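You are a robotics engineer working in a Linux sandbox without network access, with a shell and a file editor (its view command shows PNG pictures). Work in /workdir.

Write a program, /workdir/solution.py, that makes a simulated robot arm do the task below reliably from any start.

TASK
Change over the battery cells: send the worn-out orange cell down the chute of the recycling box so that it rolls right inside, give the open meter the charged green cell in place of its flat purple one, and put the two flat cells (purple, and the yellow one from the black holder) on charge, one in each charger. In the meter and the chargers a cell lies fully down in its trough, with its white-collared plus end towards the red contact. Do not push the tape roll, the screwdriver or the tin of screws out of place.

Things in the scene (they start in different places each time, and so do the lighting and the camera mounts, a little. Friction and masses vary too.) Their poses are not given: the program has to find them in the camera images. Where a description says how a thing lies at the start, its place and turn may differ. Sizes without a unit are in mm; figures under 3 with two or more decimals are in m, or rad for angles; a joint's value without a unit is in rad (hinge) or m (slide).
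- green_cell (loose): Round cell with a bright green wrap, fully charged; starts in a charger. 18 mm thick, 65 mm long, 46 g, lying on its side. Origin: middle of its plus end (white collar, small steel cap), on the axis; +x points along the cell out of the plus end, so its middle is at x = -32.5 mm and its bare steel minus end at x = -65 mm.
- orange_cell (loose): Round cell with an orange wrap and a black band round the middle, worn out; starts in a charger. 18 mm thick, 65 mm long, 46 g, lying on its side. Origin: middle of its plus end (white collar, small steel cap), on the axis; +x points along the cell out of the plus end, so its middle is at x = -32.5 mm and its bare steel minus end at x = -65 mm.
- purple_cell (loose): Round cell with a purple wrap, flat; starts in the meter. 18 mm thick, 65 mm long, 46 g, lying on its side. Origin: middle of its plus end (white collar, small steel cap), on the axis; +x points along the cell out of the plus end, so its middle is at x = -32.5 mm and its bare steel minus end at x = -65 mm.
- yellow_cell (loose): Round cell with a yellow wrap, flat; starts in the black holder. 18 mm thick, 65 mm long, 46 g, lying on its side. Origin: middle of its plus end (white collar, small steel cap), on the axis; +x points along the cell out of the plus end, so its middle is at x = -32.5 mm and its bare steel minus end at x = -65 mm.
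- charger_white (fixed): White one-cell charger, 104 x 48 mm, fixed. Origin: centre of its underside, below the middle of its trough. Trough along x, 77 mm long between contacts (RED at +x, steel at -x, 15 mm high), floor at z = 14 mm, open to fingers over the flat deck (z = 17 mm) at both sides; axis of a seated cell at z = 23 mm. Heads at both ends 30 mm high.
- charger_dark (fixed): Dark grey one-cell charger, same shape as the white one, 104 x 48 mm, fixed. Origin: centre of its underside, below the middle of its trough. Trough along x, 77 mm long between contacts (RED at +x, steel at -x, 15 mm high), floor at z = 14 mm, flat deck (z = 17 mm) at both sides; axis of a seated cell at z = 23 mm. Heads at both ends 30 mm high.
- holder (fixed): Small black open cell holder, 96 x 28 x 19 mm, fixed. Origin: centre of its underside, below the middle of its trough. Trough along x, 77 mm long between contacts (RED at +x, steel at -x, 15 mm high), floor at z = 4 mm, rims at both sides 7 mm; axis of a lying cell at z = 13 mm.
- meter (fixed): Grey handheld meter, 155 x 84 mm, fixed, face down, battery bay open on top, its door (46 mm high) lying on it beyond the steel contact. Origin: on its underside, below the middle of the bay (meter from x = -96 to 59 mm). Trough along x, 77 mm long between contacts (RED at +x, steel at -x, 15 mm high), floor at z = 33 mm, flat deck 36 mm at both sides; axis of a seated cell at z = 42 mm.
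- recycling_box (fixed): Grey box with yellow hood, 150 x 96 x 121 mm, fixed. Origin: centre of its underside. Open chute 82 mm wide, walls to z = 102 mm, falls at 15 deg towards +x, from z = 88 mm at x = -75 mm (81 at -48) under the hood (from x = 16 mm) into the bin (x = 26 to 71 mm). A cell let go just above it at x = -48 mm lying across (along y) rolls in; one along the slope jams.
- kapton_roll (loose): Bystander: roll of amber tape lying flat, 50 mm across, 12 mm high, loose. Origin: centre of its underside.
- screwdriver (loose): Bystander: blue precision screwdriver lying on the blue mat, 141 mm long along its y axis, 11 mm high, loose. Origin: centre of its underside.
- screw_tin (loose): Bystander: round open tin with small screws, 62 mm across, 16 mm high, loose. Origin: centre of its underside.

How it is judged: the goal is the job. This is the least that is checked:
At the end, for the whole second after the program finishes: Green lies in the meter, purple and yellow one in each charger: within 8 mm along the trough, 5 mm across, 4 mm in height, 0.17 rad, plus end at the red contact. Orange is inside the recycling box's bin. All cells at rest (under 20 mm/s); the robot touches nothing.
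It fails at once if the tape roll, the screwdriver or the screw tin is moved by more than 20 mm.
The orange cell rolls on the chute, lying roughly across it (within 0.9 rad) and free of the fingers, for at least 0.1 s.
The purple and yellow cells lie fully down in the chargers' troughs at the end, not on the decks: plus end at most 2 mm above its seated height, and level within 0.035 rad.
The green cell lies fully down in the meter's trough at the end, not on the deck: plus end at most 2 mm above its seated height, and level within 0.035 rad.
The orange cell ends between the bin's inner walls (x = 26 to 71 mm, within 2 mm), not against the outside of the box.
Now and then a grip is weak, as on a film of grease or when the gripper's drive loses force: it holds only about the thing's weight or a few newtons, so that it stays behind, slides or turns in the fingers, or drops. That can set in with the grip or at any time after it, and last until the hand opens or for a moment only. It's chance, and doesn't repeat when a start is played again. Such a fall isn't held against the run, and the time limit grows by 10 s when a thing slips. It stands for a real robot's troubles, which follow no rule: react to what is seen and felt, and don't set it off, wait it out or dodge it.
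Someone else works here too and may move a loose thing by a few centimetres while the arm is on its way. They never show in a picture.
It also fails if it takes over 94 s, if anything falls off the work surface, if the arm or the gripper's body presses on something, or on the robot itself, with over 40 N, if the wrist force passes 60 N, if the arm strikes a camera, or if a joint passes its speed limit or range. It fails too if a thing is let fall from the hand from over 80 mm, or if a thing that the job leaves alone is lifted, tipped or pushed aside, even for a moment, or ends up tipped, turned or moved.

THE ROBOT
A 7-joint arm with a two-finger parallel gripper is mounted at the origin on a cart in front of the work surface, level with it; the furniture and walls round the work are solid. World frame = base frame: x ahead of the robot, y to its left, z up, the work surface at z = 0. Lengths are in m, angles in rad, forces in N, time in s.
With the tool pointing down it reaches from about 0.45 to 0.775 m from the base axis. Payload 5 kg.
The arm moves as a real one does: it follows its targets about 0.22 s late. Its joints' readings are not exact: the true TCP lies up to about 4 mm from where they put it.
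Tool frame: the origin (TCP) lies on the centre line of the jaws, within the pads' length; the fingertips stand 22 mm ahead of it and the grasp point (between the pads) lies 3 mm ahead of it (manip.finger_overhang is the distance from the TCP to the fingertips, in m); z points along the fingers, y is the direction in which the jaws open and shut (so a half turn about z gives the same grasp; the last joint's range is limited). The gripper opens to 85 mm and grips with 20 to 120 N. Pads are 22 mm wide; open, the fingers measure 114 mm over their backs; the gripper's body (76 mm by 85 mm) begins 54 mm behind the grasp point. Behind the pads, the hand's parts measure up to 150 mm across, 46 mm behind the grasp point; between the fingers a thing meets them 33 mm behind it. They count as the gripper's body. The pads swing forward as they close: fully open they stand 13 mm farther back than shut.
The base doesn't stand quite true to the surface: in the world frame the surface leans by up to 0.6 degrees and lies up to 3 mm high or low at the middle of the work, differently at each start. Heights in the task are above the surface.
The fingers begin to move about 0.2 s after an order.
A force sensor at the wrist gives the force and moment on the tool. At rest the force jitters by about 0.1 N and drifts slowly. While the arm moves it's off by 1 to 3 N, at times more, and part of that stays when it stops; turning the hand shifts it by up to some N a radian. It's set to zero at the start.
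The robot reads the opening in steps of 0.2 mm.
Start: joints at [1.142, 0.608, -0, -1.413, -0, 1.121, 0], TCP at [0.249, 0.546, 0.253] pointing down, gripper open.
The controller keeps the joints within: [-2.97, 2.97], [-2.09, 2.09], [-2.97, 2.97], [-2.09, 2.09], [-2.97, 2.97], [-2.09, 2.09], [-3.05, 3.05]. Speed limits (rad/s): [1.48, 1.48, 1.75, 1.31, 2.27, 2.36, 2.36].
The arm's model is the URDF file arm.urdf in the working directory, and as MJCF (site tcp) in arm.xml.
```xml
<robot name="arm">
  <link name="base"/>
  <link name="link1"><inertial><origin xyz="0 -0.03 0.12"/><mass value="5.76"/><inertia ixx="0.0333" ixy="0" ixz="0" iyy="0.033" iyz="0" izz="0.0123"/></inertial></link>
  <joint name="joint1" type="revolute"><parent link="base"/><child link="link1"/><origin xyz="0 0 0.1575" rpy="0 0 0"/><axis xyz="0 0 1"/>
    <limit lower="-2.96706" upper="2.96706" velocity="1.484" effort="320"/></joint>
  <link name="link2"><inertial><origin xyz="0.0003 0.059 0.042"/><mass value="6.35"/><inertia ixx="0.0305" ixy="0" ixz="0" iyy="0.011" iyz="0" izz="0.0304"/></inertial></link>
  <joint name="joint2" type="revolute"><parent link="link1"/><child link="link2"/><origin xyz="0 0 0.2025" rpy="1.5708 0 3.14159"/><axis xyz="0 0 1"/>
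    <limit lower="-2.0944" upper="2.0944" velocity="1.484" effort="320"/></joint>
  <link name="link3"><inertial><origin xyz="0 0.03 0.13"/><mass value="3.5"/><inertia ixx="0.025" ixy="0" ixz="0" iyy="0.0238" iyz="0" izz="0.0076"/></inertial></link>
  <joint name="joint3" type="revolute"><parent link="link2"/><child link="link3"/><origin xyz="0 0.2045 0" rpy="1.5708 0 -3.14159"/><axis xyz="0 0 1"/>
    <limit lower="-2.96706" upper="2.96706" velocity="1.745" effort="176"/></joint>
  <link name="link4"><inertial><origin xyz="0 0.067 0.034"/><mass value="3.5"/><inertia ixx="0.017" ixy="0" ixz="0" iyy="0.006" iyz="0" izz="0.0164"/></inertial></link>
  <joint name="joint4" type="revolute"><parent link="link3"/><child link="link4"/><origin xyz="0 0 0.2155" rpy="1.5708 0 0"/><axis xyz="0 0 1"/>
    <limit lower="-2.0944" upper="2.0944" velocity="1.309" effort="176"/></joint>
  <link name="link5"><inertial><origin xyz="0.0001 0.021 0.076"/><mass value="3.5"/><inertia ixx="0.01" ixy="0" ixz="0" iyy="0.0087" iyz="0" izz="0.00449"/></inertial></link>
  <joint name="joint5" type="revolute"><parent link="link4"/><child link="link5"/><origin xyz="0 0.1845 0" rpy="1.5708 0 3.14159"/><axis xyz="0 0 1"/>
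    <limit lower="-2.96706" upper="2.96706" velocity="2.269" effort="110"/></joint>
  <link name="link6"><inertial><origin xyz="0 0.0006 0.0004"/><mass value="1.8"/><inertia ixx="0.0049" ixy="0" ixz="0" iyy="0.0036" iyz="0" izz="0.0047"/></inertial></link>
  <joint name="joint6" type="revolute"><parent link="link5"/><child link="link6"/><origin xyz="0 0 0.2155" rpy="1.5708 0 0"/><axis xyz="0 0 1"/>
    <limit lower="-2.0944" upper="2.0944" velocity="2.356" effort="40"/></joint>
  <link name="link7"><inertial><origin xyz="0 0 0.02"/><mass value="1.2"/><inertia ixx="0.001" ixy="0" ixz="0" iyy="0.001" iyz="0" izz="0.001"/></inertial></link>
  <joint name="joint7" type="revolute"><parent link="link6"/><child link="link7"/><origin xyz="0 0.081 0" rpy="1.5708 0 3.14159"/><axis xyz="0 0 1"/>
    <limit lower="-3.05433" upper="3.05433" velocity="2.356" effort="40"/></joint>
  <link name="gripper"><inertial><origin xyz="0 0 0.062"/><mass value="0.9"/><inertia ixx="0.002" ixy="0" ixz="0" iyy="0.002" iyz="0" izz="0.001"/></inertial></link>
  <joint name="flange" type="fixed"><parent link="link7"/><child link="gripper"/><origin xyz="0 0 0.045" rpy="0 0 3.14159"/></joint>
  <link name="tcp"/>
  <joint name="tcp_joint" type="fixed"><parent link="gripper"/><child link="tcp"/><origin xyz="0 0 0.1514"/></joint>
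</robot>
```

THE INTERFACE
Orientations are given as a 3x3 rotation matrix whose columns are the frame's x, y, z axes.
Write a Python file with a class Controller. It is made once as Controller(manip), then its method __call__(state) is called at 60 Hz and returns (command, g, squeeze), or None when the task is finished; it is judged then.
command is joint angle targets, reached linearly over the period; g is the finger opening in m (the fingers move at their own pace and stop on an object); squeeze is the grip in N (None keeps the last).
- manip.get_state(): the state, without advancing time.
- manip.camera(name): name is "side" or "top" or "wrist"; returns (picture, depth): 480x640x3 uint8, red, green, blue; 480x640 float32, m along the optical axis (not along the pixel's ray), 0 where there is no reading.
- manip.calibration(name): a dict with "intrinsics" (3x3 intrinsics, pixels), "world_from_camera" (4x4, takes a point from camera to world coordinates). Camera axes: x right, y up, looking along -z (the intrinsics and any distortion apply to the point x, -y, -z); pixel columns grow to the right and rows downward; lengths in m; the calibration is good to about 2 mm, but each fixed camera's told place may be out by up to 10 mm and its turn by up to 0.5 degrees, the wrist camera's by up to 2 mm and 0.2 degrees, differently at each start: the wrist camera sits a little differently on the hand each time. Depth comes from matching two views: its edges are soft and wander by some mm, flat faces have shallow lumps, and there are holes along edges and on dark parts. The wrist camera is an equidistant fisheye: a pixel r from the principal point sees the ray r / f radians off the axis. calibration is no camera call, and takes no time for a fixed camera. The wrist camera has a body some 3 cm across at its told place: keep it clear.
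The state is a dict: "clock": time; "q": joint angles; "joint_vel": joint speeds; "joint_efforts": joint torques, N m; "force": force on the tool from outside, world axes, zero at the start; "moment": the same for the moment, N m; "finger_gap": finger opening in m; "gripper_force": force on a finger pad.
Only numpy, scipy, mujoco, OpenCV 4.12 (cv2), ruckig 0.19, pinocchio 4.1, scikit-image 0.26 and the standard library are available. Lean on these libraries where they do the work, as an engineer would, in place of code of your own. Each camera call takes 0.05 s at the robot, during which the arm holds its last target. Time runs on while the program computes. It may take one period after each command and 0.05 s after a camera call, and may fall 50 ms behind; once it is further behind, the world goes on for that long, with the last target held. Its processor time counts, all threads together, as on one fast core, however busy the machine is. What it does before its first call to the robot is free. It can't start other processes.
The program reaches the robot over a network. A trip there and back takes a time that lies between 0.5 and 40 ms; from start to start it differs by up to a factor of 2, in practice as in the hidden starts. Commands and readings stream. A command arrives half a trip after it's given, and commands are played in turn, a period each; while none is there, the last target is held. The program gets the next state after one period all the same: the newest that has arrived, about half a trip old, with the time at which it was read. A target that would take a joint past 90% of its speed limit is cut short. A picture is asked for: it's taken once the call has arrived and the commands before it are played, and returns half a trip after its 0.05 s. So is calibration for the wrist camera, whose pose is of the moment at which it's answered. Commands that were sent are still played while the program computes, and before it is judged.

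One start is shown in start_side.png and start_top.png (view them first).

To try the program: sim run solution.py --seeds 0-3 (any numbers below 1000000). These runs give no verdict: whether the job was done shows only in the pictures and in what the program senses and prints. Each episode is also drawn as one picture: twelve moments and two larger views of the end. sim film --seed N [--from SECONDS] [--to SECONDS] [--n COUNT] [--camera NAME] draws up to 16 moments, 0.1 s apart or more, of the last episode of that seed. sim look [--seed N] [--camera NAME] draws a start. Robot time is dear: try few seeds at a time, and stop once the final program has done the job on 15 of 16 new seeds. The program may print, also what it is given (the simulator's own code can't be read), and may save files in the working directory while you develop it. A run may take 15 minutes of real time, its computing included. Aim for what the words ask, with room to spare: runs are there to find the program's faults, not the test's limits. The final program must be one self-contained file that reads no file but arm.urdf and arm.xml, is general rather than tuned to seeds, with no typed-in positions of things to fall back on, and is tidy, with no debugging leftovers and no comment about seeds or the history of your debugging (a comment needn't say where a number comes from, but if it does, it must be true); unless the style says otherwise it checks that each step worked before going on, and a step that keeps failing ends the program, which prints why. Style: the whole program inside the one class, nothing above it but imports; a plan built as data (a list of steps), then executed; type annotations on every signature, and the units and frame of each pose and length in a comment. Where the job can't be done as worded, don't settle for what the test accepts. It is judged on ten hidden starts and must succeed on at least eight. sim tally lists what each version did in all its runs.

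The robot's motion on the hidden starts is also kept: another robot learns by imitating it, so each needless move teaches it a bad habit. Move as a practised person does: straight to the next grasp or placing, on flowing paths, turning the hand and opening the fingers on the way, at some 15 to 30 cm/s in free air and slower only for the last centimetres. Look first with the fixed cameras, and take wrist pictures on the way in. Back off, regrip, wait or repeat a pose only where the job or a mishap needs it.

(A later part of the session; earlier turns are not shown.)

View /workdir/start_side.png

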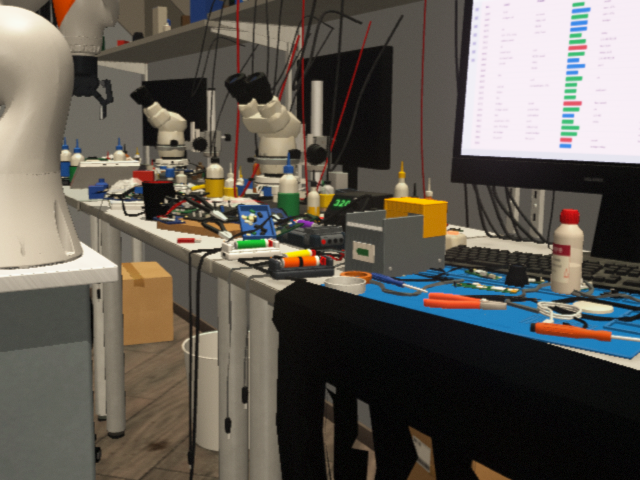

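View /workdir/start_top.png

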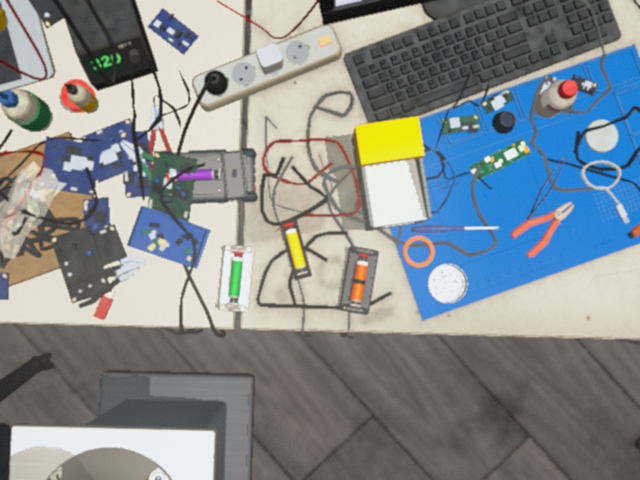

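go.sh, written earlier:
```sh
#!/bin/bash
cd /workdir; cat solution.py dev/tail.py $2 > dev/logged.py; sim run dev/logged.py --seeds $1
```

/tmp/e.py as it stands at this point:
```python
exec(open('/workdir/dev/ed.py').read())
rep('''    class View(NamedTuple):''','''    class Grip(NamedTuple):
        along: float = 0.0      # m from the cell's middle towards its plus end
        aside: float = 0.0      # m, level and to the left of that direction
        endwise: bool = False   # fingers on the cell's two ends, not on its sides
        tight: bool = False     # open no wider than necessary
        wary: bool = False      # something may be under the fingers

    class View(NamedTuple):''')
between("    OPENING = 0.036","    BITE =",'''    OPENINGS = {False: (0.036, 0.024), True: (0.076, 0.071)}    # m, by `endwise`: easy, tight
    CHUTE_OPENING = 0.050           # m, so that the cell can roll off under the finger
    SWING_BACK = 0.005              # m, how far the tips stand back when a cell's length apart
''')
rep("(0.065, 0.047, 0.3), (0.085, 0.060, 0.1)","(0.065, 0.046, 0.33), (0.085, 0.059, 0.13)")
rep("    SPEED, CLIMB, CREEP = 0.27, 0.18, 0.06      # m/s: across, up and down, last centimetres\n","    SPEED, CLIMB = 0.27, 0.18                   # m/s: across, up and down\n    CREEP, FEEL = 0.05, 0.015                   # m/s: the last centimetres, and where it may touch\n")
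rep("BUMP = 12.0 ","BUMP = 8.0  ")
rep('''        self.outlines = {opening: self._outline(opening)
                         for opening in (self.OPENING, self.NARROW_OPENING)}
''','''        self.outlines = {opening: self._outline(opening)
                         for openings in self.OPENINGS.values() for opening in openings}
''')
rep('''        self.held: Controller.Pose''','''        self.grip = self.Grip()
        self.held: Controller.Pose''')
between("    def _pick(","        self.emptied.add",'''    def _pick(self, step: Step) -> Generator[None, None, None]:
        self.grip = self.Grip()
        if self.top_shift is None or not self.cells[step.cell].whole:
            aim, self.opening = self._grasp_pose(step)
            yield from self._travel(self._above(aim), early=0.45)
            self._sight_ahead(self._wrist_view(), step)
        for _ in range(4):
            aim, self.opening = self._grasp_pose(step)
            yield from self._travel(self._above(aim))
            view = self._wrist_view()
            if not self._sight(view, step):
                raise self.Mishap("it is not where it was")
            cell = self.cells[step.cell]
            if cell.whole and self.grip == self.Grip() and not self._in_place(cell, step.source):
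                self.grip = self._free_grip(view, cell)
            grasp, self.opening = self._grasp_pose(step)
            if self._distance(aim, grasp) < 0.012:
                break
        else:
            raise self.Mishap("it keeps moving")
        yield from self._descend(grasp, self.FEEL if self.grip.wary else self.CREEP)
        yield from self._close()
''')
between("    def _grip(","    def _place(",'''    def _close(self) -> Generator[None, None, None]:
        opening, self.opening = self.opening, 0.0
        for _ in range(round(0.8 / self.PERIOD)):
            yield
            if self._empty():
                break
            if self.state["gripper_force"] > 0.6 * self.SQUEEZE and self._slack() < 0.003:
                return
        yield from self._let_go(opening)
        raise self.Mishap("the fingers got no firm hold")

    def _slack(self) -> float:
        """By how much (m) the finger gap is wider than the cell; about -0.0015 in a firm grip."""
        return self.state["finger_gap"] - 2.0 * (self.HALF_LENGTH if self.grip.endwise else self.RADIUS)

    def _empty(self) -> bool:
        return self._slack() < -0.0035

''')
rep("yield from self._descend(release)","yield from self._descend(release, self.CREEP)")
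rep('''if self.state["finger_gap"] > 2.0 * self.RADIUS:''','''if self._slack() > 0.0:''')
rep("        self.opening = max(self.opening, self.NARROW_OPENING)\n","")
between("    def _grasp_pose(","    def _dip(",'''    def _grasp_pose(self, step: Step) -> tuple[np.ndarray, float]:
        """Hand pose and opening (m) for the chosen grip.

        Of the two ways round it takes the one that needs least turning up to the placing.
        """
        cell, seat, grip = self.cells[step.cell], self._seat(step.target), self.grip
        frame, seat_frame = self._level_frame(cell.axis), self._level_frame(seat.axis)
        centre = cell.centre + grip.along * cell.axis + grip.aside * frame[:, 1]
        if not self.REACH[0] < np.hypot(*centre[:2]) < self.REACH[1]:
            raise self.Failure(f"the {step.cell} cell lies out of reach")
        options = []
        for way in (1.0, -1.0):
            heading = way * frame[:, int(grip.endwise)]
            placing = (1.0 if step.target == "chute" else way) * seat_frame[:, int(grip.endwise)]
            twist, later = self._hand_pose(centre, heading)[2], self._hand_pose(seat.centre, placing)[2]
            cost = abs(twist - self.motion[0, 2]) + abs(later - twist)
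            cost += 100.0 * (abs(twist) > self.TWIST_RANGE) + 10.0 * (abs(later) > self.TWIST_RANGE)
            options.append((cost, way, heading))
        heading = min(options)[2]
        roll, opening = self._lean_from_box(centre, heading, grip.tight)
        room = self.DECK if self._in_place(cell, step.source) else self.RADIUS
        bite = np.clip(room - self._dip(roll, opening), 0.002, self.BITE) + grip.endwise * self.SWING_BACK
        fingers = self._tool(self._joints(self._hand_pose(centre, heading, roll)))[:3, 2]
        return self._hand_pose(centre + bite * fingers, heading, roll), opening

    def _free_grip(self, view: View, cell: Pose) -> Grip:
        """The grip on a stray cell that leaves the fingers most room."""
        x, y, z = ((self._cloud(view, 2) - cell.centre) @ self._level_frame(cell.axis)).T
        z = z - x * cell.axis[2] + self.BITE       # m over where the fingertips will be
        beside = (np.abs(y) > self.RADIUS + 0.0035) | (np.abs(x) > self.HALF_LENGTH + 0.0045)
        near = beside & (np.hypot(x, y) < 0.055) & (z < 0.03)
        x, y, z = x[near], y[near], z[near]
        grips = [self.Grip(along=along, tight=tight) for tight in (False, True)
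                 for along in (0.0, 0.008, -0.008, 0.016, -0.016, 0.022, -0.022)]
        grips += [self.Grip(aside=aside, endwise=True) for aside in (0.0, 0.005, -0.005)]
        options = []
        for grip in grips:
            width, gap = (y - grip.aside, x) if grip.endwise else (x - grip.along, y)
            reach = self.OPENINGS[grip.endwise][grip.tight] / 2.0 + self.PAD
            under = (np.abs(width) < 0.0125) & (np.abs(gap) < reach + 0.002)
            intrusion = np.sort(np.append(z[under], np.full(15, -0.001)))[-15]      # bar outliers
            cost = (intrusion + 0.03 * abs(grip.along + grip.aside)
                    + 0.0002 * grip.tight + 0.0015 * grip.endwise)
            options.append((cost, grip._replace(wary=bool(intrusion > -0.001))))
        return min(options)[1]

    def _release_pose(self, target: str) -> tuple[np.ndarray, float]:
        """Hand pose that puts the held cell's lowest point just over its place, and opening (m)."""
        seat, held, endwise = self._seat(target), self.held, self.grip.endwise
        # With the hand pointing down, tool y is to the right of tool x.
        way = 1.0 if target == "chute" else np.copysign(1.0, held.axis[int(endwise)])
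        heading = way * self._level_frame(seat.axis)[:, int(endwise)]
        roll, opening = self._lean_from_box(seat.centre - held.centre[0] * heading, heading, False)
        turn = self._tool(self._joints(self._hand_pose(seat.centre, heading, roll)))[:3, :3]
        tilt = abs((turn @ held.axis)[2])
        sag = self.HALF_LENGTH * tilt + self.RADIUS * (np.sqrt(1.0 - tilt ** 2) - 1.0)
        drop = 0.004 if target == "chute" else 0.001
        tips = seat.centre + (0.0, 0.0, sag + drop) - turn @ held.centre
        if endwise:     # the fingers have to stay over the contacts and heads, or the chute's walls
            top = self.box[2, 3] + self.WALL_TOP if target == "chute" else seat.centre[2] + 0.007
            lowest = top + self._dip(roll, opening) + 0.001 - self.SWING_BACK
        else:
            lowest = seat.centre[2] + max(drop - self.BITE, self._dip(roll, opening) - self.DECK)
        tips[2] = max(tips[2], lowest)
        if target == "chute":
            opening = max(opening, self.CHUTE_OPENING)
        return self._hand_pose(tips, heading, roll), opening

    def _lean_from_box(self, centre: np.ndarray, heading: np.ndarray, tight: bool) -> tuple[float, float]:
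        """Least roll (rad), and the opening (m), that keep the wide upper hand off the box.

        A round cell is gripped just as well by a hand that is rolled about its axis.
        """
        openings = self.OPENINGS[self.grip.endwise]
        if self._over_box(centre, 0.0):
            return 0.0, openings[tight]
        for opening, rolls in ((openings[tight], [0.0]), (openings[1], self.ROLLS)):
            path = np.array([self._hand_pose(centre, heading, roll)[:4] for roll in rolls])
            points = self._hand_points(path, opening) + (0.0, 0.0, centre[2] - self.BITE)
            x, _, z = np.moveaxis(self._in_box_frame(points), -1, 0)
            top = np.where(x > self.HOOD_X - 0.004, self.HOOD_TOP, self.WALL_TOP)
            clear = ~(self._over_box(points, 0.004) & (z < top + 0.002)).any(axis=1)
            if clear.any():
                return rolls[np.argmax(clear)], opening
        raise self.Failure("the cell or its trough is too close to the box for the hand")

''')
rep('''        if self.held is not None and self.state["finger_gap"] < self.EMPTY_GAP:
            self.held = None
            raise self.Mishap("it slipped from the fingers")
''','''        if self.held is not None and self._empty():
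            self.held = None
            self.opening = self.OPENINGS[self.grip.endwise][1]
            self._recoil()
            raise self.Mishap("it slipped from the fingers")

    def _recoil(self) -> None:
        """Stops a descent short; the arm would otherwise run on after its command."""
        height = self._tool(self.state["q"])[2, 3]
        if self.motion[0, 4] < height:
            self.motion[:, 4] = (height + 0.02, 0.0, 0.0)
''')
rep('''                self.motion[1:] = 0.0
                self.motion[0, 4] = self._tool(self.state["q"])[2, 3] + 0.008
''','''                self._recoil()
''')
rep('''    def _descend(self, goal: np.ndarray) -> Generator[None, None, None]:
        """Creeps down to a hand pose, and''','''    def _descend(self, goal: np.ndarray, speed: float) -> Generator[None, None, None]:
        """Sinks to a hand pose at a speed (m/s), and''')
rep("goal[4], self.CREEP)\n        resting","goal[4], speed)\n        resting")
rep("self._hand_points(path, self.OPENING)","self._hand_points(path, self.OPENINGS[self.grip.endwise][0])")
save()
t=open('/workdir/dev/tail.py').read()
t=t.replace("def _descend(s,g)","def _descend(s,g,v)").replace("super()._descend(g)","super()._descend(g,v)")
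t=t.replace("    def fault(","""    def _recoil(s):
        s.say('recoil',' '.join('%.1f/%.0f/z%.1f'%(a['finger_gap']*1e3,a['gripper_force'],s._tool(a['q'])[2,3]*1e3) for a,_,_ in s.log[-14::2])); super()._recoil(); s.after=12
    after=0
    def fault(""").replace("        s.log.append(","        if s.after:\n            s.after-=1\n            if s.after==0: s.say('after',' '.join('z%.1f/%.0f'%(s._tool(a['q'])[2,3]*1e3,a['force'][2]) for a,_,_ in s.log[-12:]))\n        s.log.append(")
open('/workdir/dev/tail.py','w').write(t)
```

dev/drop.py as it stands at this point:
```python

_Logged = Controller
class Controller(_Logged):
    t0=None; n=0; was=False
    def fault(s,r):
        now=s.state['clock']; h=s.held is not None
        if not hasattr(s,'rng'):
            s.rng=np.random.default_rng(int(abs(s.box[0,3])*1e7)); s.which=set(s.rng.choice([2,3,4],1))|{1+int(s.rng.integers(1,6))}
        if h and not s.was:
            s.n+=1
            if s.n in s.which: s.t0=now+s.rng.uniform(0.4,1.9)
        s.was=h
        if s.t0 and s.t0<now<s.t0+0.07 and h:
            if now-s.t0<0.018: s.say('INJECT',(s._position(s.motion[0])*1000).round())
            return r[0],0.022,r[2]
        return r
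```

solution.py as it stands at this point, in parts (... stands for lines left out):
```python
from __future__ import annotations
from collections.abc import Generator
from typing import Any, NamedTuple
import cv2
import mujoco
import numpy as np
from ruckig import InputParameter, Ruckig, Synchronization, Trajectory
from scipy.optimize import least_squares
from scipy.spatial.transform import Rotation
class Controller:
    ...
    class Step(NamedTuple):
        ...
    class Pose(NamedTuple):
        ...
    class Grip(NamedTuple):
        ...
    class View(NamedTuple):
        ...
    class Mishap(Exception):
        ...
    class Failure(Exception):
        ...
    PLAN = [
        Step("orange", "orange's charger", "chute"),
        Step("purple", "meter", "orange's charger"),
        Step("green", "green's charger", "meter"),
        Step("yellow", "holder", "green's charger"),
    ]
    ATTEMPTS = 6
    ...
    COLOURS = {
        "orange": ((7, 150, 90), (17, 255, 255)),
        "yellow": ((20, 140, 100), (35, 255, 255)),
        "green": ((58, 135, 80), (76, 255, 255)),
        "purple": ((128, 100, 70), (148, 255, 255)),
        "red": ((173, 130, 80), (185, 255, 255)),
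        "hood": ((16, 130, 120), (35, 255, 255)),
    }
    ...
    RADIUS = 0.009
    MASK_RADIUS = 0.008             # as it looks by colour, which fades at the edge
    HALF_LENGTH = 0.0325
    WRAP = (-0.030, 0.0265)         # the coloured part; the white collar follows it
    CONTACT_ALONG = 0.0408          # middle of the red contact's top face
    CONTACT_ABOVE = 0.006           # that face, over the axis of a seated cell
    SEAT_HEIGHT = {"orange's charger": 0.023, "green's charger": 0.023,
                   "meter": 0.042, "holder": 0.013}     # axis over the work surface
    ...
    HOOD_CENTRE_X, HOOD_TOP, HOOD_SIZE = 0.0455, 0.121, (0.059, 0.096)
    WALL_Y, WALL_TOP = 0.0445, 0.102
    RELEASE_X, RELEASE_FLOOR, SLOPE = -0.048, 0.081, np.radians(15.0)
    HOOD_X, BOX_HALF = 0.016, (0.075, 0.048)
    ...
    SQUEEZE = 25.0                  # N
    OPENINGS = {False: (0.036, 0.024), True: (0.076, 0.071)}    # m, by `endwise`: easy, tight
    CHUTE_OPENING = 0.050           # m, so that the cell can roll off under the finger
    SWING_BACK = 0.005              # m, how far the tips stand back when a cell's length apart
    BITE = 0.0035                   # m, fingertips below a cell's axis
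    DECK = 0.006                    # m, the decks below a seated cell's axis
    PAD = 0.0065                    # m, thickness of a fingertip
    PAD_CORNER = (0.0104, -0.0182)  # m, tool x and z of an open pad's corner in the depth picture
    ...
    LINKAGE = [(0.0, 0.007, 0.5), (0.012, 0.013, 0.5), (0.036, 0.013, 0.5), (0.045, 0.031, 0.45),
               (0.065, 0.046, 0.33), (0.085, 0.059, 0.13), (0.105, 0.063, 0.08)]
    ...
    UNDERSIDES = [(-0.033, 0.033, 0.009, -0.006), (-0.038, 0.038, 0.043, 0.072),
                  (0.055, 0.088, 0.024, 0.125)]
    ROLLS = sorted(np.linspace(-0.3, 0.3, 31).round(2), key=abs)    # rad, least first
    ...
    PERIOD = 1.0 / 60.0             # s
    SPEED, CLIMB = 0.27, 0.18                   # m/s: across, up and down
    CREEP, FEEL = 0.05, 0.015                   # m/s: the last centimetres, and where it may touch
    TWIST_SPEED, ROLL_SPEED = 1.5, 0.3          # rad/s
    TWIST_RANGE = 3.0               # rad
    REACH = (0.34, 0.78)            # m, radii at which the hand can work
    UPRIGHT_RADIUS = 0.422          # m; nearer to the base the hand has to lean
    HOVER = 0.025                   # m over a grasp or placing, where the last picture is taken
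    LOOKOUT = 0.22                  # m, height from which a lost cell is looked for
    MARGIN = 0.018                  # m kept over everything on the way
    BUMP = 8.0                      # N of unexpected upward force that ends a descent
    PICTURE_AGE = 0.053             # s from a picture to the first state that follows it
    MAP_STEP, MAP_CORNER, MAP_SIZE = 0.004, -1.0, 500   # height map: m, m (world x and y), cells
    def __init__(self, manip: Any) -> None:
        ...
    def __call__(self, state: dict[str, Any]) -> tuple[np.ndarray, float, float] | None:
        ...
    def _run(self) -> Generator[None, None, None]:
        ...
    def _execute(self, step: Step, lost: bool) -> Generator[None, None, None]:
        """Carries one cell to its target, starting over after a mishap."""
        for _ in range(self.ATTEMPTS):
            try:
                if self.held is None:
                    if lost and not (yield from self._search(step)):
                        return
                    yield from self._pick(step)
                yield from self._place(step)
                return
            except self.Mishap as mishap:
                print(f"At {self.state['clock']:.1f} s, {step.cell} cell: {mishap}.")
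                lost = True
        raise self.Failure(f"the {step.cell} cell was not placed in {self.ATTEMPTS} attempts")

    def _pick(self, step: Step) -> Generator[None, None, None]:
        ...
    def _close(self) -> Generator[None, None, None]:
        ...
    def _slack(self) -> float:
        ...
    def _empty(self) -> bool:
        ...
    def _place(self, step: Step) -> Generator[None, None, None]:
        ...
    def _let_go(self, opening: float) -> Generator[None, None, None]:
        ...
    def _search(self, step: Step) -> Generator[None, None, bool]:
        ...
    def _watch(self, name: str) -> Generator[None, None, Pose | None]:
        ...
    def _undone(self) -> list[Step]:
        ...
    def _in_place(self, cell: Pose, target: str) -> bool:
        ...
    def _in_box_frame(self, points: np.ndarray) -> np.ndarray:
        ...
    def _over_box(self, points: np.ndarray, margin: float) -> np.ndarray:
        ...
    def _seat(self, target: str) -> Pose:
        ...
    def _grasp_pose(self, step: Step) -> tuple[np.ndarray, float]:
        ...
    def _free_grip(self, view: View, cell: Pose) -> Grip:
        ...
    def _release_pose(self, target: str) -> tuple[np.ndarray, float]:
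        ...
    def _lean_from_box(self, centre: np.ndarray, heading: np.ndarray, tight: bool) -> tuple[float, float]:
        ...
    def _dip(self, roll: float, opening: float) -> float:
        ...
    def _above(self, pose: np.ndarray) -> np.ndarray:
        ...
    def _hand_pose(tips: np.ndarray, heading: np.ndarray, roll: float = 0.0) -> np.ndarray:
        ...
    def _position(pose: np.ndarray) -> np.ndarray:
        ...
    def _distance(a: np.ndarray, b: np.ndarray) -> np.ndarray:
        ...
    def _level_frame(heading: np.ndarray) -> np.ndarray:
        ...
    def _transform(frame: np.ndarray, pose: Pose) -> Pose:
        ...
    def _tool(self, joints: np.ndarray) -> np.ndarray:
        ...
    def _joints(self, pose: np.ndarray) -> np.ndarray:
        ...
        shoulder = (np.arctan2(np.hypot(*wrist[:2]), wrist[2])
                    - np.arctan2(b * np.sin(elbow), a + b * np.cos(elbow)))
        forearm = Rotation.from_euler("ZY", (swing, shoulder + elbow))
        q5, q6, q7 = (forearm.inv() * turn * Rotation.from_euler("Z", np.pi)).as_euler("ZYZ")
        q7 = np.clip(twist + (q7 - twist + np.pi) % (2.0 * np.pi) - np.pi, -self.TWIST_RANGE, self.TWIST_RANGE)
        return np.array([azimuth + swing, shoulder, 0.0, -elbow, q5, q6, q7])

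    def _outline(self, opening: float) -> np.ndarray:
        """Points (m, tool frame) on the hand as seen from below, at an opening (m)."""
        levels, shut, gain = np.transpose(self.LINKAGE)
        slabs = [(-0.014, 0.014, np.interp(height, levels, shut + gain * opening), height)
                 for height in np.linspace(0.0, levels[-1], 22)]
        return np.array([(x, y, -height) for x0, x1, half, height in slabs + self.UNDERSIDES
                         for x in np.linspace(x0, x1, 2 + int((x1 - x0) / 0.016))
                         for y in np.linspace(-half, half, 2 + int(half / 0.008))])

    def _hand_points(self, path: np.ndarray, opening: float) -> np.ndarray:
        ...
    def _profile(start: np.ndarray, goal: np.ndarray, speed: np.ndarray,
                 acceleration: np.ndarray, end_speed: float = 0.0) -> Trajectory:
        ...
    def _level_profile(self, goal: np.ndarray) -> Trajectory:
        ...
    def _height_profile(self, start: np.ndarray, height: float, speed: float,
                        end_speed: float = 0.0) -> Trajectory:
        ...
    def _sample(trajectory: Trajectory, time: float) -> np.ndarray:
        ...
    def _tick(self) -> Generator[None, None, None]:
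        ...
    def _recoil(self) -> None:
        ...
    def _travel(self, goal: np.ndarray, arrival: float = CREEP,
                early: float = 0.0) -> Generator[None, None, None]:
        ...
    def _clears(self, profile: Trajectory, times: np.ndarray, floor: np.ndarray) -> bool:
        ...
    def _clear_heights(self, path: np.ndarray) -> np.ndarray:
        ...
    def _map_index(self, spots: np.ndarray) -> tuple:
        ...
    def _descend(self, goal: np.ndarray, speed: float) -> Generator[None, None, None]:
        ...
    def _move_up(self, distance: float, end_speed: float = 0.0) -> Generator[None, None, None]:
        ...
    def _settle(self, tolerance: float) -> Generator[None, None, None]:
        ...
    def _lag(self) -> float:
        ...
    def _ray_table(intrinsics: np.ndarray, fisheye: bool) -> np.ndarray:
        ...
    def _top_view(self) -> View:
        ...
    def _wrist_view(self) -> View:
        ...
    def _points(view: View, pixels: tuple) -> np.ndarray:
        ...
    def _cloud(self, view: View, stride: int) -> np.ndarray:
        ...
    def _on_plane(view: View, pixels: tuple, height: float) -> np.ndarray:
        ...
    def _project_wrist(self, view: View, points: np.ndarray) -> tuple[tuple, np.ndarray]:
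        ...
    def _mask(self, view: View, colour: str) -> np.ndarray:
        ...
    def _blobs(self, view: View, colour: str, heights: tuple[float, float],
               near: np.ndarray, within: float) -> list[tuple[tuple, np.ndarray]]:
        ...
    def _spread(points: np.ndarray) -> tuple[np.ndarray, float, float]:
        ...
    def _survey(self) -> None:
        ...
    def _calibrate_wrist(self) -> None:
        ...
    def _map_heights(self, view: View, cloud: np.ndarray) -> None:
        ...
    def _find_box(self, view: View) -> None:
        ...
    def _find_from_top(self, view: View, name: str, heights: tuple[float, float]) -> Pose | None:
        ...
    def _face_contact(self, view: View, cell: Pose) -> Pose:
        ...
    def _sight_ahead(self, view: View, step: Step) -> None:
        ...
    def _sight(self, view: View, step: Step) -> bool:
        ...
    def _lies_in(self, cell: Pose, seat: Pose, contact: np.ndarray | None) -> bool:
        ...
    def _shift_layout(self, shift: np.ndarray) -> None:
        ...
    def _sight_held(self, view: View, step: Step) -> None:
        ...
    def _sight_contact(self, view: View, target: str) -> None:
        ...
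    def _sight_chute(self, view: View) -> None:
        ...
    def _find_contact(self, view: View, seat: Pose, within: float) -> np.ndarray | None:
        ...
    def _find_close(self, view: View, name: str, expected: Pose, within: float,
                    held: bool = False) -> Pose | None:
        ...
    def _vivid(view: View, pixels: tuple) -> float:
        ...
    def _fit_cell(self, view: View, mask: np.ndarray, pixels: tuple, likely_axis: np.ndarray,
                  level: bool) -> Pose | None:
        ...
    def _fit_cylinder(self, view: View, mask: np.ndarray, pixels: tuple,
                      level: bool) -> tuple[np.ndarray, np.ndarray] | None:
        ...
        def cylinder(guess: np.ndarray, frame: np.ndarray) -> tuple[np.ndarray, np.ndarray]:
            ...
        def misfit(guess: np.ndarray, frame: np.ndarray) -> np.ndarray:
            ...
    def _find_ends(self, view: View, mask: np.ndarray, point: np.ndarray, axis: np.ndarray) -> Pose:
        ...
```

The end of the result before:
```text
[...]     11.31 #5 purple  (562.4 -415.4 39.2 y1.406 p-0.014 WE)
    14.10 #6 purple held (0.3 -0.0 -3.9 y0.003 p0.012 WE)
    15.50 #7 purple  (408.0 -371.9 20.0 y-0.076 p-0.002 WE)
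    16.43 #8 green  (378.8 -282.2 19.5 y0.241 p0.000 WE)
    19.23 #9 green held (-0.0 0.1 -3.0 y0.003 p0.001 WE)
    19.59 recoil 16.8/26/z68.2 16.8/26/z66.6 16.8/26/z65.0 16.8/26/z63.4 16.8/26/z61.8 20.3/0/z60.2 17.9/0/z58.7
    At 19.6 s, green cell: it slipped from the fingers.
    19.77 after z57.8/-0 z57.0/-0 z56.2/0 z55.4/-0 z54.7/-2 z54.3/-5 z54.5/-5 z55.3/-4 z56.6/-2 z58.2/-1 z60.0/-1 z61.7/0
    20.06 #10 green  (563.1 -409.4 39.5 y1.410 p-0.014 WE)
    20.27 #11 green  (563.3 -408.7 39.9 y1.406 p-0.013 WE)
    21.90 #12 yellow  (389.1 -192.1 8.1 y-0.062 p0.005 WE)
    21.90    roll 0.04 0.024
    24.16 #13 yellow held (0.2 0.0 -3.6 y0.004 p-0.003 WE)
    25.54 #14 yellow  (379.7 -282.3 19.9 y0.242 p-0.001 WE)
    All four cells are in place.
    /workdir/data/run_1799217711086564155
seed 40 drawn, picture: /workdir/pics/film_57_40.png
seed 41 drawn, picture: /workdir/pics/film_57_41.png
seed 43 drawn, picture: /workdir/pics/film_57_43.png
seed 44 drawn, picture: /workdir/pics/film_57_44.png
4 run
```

```bash
cd /workdir; cat > /tmp/e.py <<'E'
exec(open('/workdir/dev/ed.py').read())
rep('''            reach = self.OPENINGS[grip.endwise][grip.tight] / 2.0 + self.PAD
''','''            reach = self._half_width(z, self.OPENINGS[grip.endwise][grip.tight])
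''')
rep("np.hypot(x, y) < 0.055","np.hypot(x, y) < 0.06")
rep("+ 0.0002 * grip.tight + 0.0015 * grip.endwise)","+ 0.0002 * grip.tight + 0.0015 * grip.endwise\n                    + 0.01 * sum(grip.endwise == other.endwise for other in self.bumped))")
rep('''        levels, shut, gain = np.transpose(self.LINKAGE)
        slabs = [(-0.014, 0.014, np.interp(height, levels, shut + gain * opening), height)
                 for height in np.linspace(0.0, levels[-1], 22)]
''','''        slabs = [(-0.014, 0.014, self._half_width(height, opening), height)
                 for height in np.linspace(0.0, self.LINKAGE[-1][0], 22)]
''')
rep('''    def _outline(''','''    def _half_width(self, height: np.ndarray, opening: float) -> np.ndarray:
        """Of the fingers and their linkage (m), at a height (m) over the tips and an opening (m)."""
        levels, shut, gain = np.transpose(self.LINKAGE)
        return np.interp(height, levels, shut + gain * opening)

    def _outline(''')
rep('''        self.held: Controller.Pose''','''        self.bumped: list[Controller.Grip] = []         # grips of this step that met something
        self.held: Controller.Pose''')
rep('''        for _ in range(self.ATTEMPTS):
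''','''        self.bumped = []
        for _ in range(self.ATTEMPTS):
''')
rep('''                self._recoil()
                raise self.Mishap("the hand met''','''                self._recoil()
                self.bumped.append(self.grip)
                raise self.Mishap("the hand met''')
save()
E
python /tmp/e.py; sed -i 's/if now-s.t0<0.018: s.say/if s.t0!=getattr(s,"said",0): s.said=s.t0; s.say/' dev/drop.py; rm -r data/run_*; dev/go.sh 40,45,46,47 dev/drop.py | cut -c1-150 | grep -v -e '  seat' -e '  chute' -e recoil -e after
```

```text
seed 40: ran (39.43 s, 0.42 s of it while the program computed)
  peaks (forces smoothed over 0.04 s; joint_speed as a share of its limit): {'wrist_N': 18.21, 'joint_speed': 0.67}
  printed:
    4.08 #1 orange  (404.8 -278.0 22.0 y-0.070 p-0.000 -E)
    4.08 #1 purple  (557.8 -441.6 39.1 y1.503 p-0.002 WE)
    4.92 #2 orange  (406.5 -275.4 23.5 y-0.076 p-0.011 WE)
    7.69 #3 orange held (-0.1 -0.2 -2.7 y-0.001 p0.009 WE)
    9.22 #4 orange  None
    10.65 #5 purple  (559.4 -440.8 41.4 y1.514 p-0.006 WE)
    13.68 #6 purple held (-0.3 -0.2 -2.9 y0.002 p0.002 WE)
    15.09 #7 purple  (407.1 -275.3 22.8 y-0.067 p-0.013 WE)
    16.05 #8 green  (404.8 -373.9 23.4 y-0.211 p-0.010 WE)
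    17.68 INJECT [ 416. -380.   78.]
    At 18.0 s, green cell: it slipped from the fingers.
    18.61 #9 green  (420.5 -366.5 30.5 y0.208 p0.228 WE)
    18.82 #10 green  (411.5 -353.6 25.7 y0.694 p-0.053 WE)
    19.03 #11 green  (403.7 -326.8 16.5 y0.579 p-0.232 WE)
    19.24 #12 green  (398.8 -313.1 9.1 y0.072 p-0.004 WE)
    19.45 #13 green  (398.5 -313.2 9.1 y0.072 p-0.003 WE)
    20.52 #14 green  (399.0 -311.7 8.7 y0.064 p-0.013 WE)
    20.52    grip Grip(along=-0.022, aside=0.0, endwise=False, tight=True, wary=True)
    21.46 #15 green  (398.7 -312.2 9.3 y0.068 p-0.012 WE)
    At 22.8 s, green cell: the hand met something on the way down.
    23.25 #16 green  (398.9 -312.2 8.9 y0.069 p-0.013 WE)
    23.46 #17 green  (398.8 -312.3 9.2 y0.067 p-0.017 WE)
    24.09 #18 green  (399.0 -312.2 9.3 y0.068 p-0.007 WE)
    24.09    grip Grip(along=0.0, aside=-0.005, endwise=True, tight=False, wary=True)
    25.85 #19 green  (399.7 -311.7 9.4 y0.078 p-0.008 WE)
    29.79 #20 green held (-5.0 1.3 -7.7 y-1.565 p0.007 WE)
    31.23 #21 green  (558.4 -441.0 41.0 y1.514 p-0.005 WE)
    33.13 #22 yellow  (406.7 -183.9 11.9 y-0.262 p-0.005 WE)
    35.87 #23 yellow held (-0.3 -0.1 -4.0 y0.004 p0.005 WE)
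    35.94 INJECT [ 405. -374.   45.]
    At 36.3 s, yellow cell: it slipped from the fingers.
    36.76 #24 yellow  (403.5 -373.2 23.0 y-0.218 p-0.013 WE)
    36.97 #25 yellow  (403.6 -373.2 23.3 y-0.209 p-0.014 WE)
    All four cells are in place.
    /workdir/data/run_1799217854921316686
seed 45: stopped at 24.87 s: the program stopped with an error, or used up its computing time (24.87 s)
  peaks (forces smoothed over 0.04 s; joint_speed as a share of its limit): {'wrist_N': 46.84, 'joint_speed': 0.63}
  printed:
    Traceback (most recent call last):
      File "/workdir/dev/logged.py", line 1142, in __call__
        r=super().__call__(st)
      File "/workdir/dev/logged.py", line 161, in __call__
        next(self.program)
        ~~~~^^^^^^^^^^^^^^
      File "/workdir/dev/logged.py", line 173, in _run
        yield from self._move_up(self.HOVER)
      File "/workdir/dev/logged.py", line 651, in _move_up
        rise = self._height_profile(self.motion[:, 4:], self.motion[0, 4] + distance,
      File "/workdir/dev/logged.py", line 562, in _height_profile
        return self._profile(start, np.array([height]), np.array([speed]), np.array([0.8]), end_speed)
               ~~~~~~~~~~~~~^^^^^^^^^^^^^^^^^^^^^^^^^^^^^^^^^^^^^^^^^^^^^^^^^^^^^^^^^^^^^^^^^^^^^^^^^^
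      File "/workdir/dev/logged.py", line 548, in _profile
        Ruckig(count).calculate(request, trajectory)
        ~~~~~~~~~~~~~~~~~~~~~~~^^^^^^^^^^^^^^^^^^^^^
    ruckig.RuckigError: 
    [ruckig] error in step 1, dof: 0 input: 
    inp.synchronization = Synchronization.Phase
    inp.current_position = [0.07156032277212901]
    inp.current_velocity = [0]
    inp.current_acceleration = [0]
    inp.target_position = [0.096560322772129]
    inp.target_velocity = [0]
    inp.target_acceleration = [0]
    inp.max_velocity = [0.18]
    inp.max_acceleration = [0.8]
    inp.max_jerk = [6.4]
    inp.max_position = [inf]
    inp.min_position = [-inf]
    
    4.10 #1 orange  (395.8 -295.2 24.2 y0.048 p-0.000 -E)
    4.10 #1 purple  (558.9 -191.8 41.7 y1.570 p-0.009 WE)
    4.62 #2 orange  (395.6 -294.8 22.8 y0.045 p-0.008 WE)
    7.38 #3 orange held (0.1 0.0 -4.0 y-0.002 p0.008 WE)
    8.88 #4 orange  None
    10.31 #5 purple  (559.0 -193.5 42.1 y1.564 p-0.004 WE)
    12.98 #6 purple held (0.9 0.0 -3.1 y0.002 p0.007 WE)
    14.38 #7 purple  (396.7 -294.3 23.4 y0.056 p-0.007 WE)
    15.25 #8 green  (385.3 -381.6 23.5 y0.165 p-0.006 WE)
    18.12 #9 green held (-0.5 0.0 -3.3 y0.001 p0.009 WE)
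    19.53 #10 green  (559.0 -191.7 41.6 y1.565 p-0.005 WE)
    20.84 #11 yellow  (405.3 -187.7 13.1 y0.240 p-0.005 WE)
    23.56 #12 yellow held (0.2 0.0 -3.8 y0.001 p0.007 WE)
    23.78 INJECT [ 386. -381.   37.]
    At 24.1 s, yellow cell: it slipped from the fingers.
    24.60 #13 yellow  (385.2 -381.7 23.6 y0.161 p-0.007 WE)
    24.82 #14 yellow  (385.4 -381.8 23.4 y0.163 p-0.006 WE)
seed 46: ran (35.63 s, 0.3 s of it while the program computed)
  peaks (forces smoothed over 0.04 s; joint_speed as a share of its limit): {'wrist_N': 7.82, 'joint_speed': 0.63}
  printed:
    4.20 #1 orange  None
    4.20 #1 purple  (550.4 -235.9 37.5 y1.675 p-0.011 WE)
    4.75 #2 orange  (402.7 -325.0 20.7 y0.137 p-0.003 WE)
    At 6.2 s, orange cell: it slipped from the fingers.
    6.91 #3 orange  (402.4 -325.3 20.3 y0.150 p0.002 WE)
    7.12 #4 orange  (402.6 -325.1 20.2 y0.145 p0.003 WE)
    7.65 #5 orange  (402.4 -325.1 20.5 y0.133 p-0.001 WE)
    At 9.2 s, orange cell: it slipped from the fingers.
    9.89 #6 orange  (402.4 -325.4 20.3 y0.144 p0.009 WE)
    10.10 #7 orange  (402.3 -325.5 20.3 y0.158 p0.005 WE)
    10.65 #8 orange  (402.3 -325.2 20.6 y0.132 p-0.001 WE)
    13.43 #9 orange held (-0.2 -0.0 -2.9 y-0.003 p-0.004 WE)
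    14.90 #10 orange  None
    16.24 #11 purple  (551.4 -234.8 38.1 y1.681 p0.001 WE)
    19.02 #12 purple held (-0.1 -0.0 -3.8 y0.003 p0.005 WE)
    20.43 #13 purple  (402.9 -325.0 20.1 y0.145 p0.003 WE)
    21.41 #14 green  (513.3 -95.5 19.1 y0.208 p-0.000 -E)
    22.52 #15 green  (514.2 -101.9 19.3 y-0.009 p-0.000 -E)
    24.97 #16 green held (-2.2 0.1 -3.9 y0.007 p-0.028 WE)
    25.27 INJECT [ 545. -202.   89.]
    At 25.6 s, green cell: it slipped from the fingers.
    26.11 #17 green  None
    27.07 #18 green  (551.5 -236.8 38.3 y1.681 p-0.006 WE)
    27.28 #19 green  (551.8 -236.7 38.8 y1.667 p-0.016 WE)
    28.72 #20 yellow  (408.9 -397.5 11.1 y0.206 p0.003 WE)
    32.01 #21 yellow held (-0.5 -0.0 -2.7 y-0.006 p-0.006 WE)
    33.40 #22 yellow  (513.7 -100.5 19.4 y0.057 p-0.000 -E)
    All four cells are in place.
    /workdir/data/run_1799217855211986238
seed 47: ran (28.37 s, 0.25 s of it while the program computed)
  peaks (forces smoothed over 0.04 s; joint_speed as a share of its limit): {'wrist_N': 10.34, 'joint_speed': 0.67}
  printed:
    3.87 #1 orange  (481.2 -304.2 21.1 y0.198 p-0.000 -E)
    3.87 #1 purple  (550.8 -105.7 37.9 y1.529 p0.000 -E)
    3.87 #1 green  None
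    3.87 #1 yellow  None
    4.47 #2 orange  (480.1 -302.4 19.7 y0.177 p-0.005 WE)
    4.47    roll -0.08 0.024
    At 6.0 s, orange cell: it slipped from the fingers.
    6.60 #3 orange  (479.6 -303.0 19.1 y0.188 p-0.013 WE)
    6.82 #4 orange  (479.6 -302.9 19.3 y0.181 p-0.003 WE)
    7.36 #5 orange  (479.9 -302.7 19.4 y0.182 p-0.008 WE)
    7.36    roll -0.08 0.024
    10.15 #6 orange held (0.1 0.2 -2.6 y-0.006 p-0.000 WE)
    11.65 #7 orange  None
    13.44 #8 purple  (552.1 -104.8 36.9 y1.535 p0.000 -E)
    15.51 #9 purple held (-0.3 0.1 -3.7 y-0.005 p0.000 WE)
    16.37 #10 purple held (-0.6 0.1 -3.6 y-0.004 p-0.007 WE)
    16.37    roll -0.06 0.0
    17.77 #11 purple  (478.9 -302.9 19.5 y0.190 p-0.001 WE)
    18.84 #12 green  (408.2 -183.4 19.4 y-0.194 p-0.002 WE)
    21.28 INJECT [ 532. -120.   89.]
    At 21.6 s, green cell: it slipped from the fingers.
    22.12 #13 green  (517.4 -78.2 38.9 y-0.027 p0.274 WE)
    22.32 #14 green  None
    23.31 #15 green  None
    24.62 #16 green  None
    26.69 #17 green  None
    Stopped: the green cell is nowhere to be seen.
    /workdir/data/run_1799217855482032861
seed 40 drawn, picture: /workdir/pics/film_61_40.png
seed 45 drawn, picture: /workdir/pics/film_61_45.png
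seed 46 drawn, picture: /workdir/pics/film_61_46.png
seed 47 drawn, picture: /workdir/pics/film_61_47.png
4 run
```

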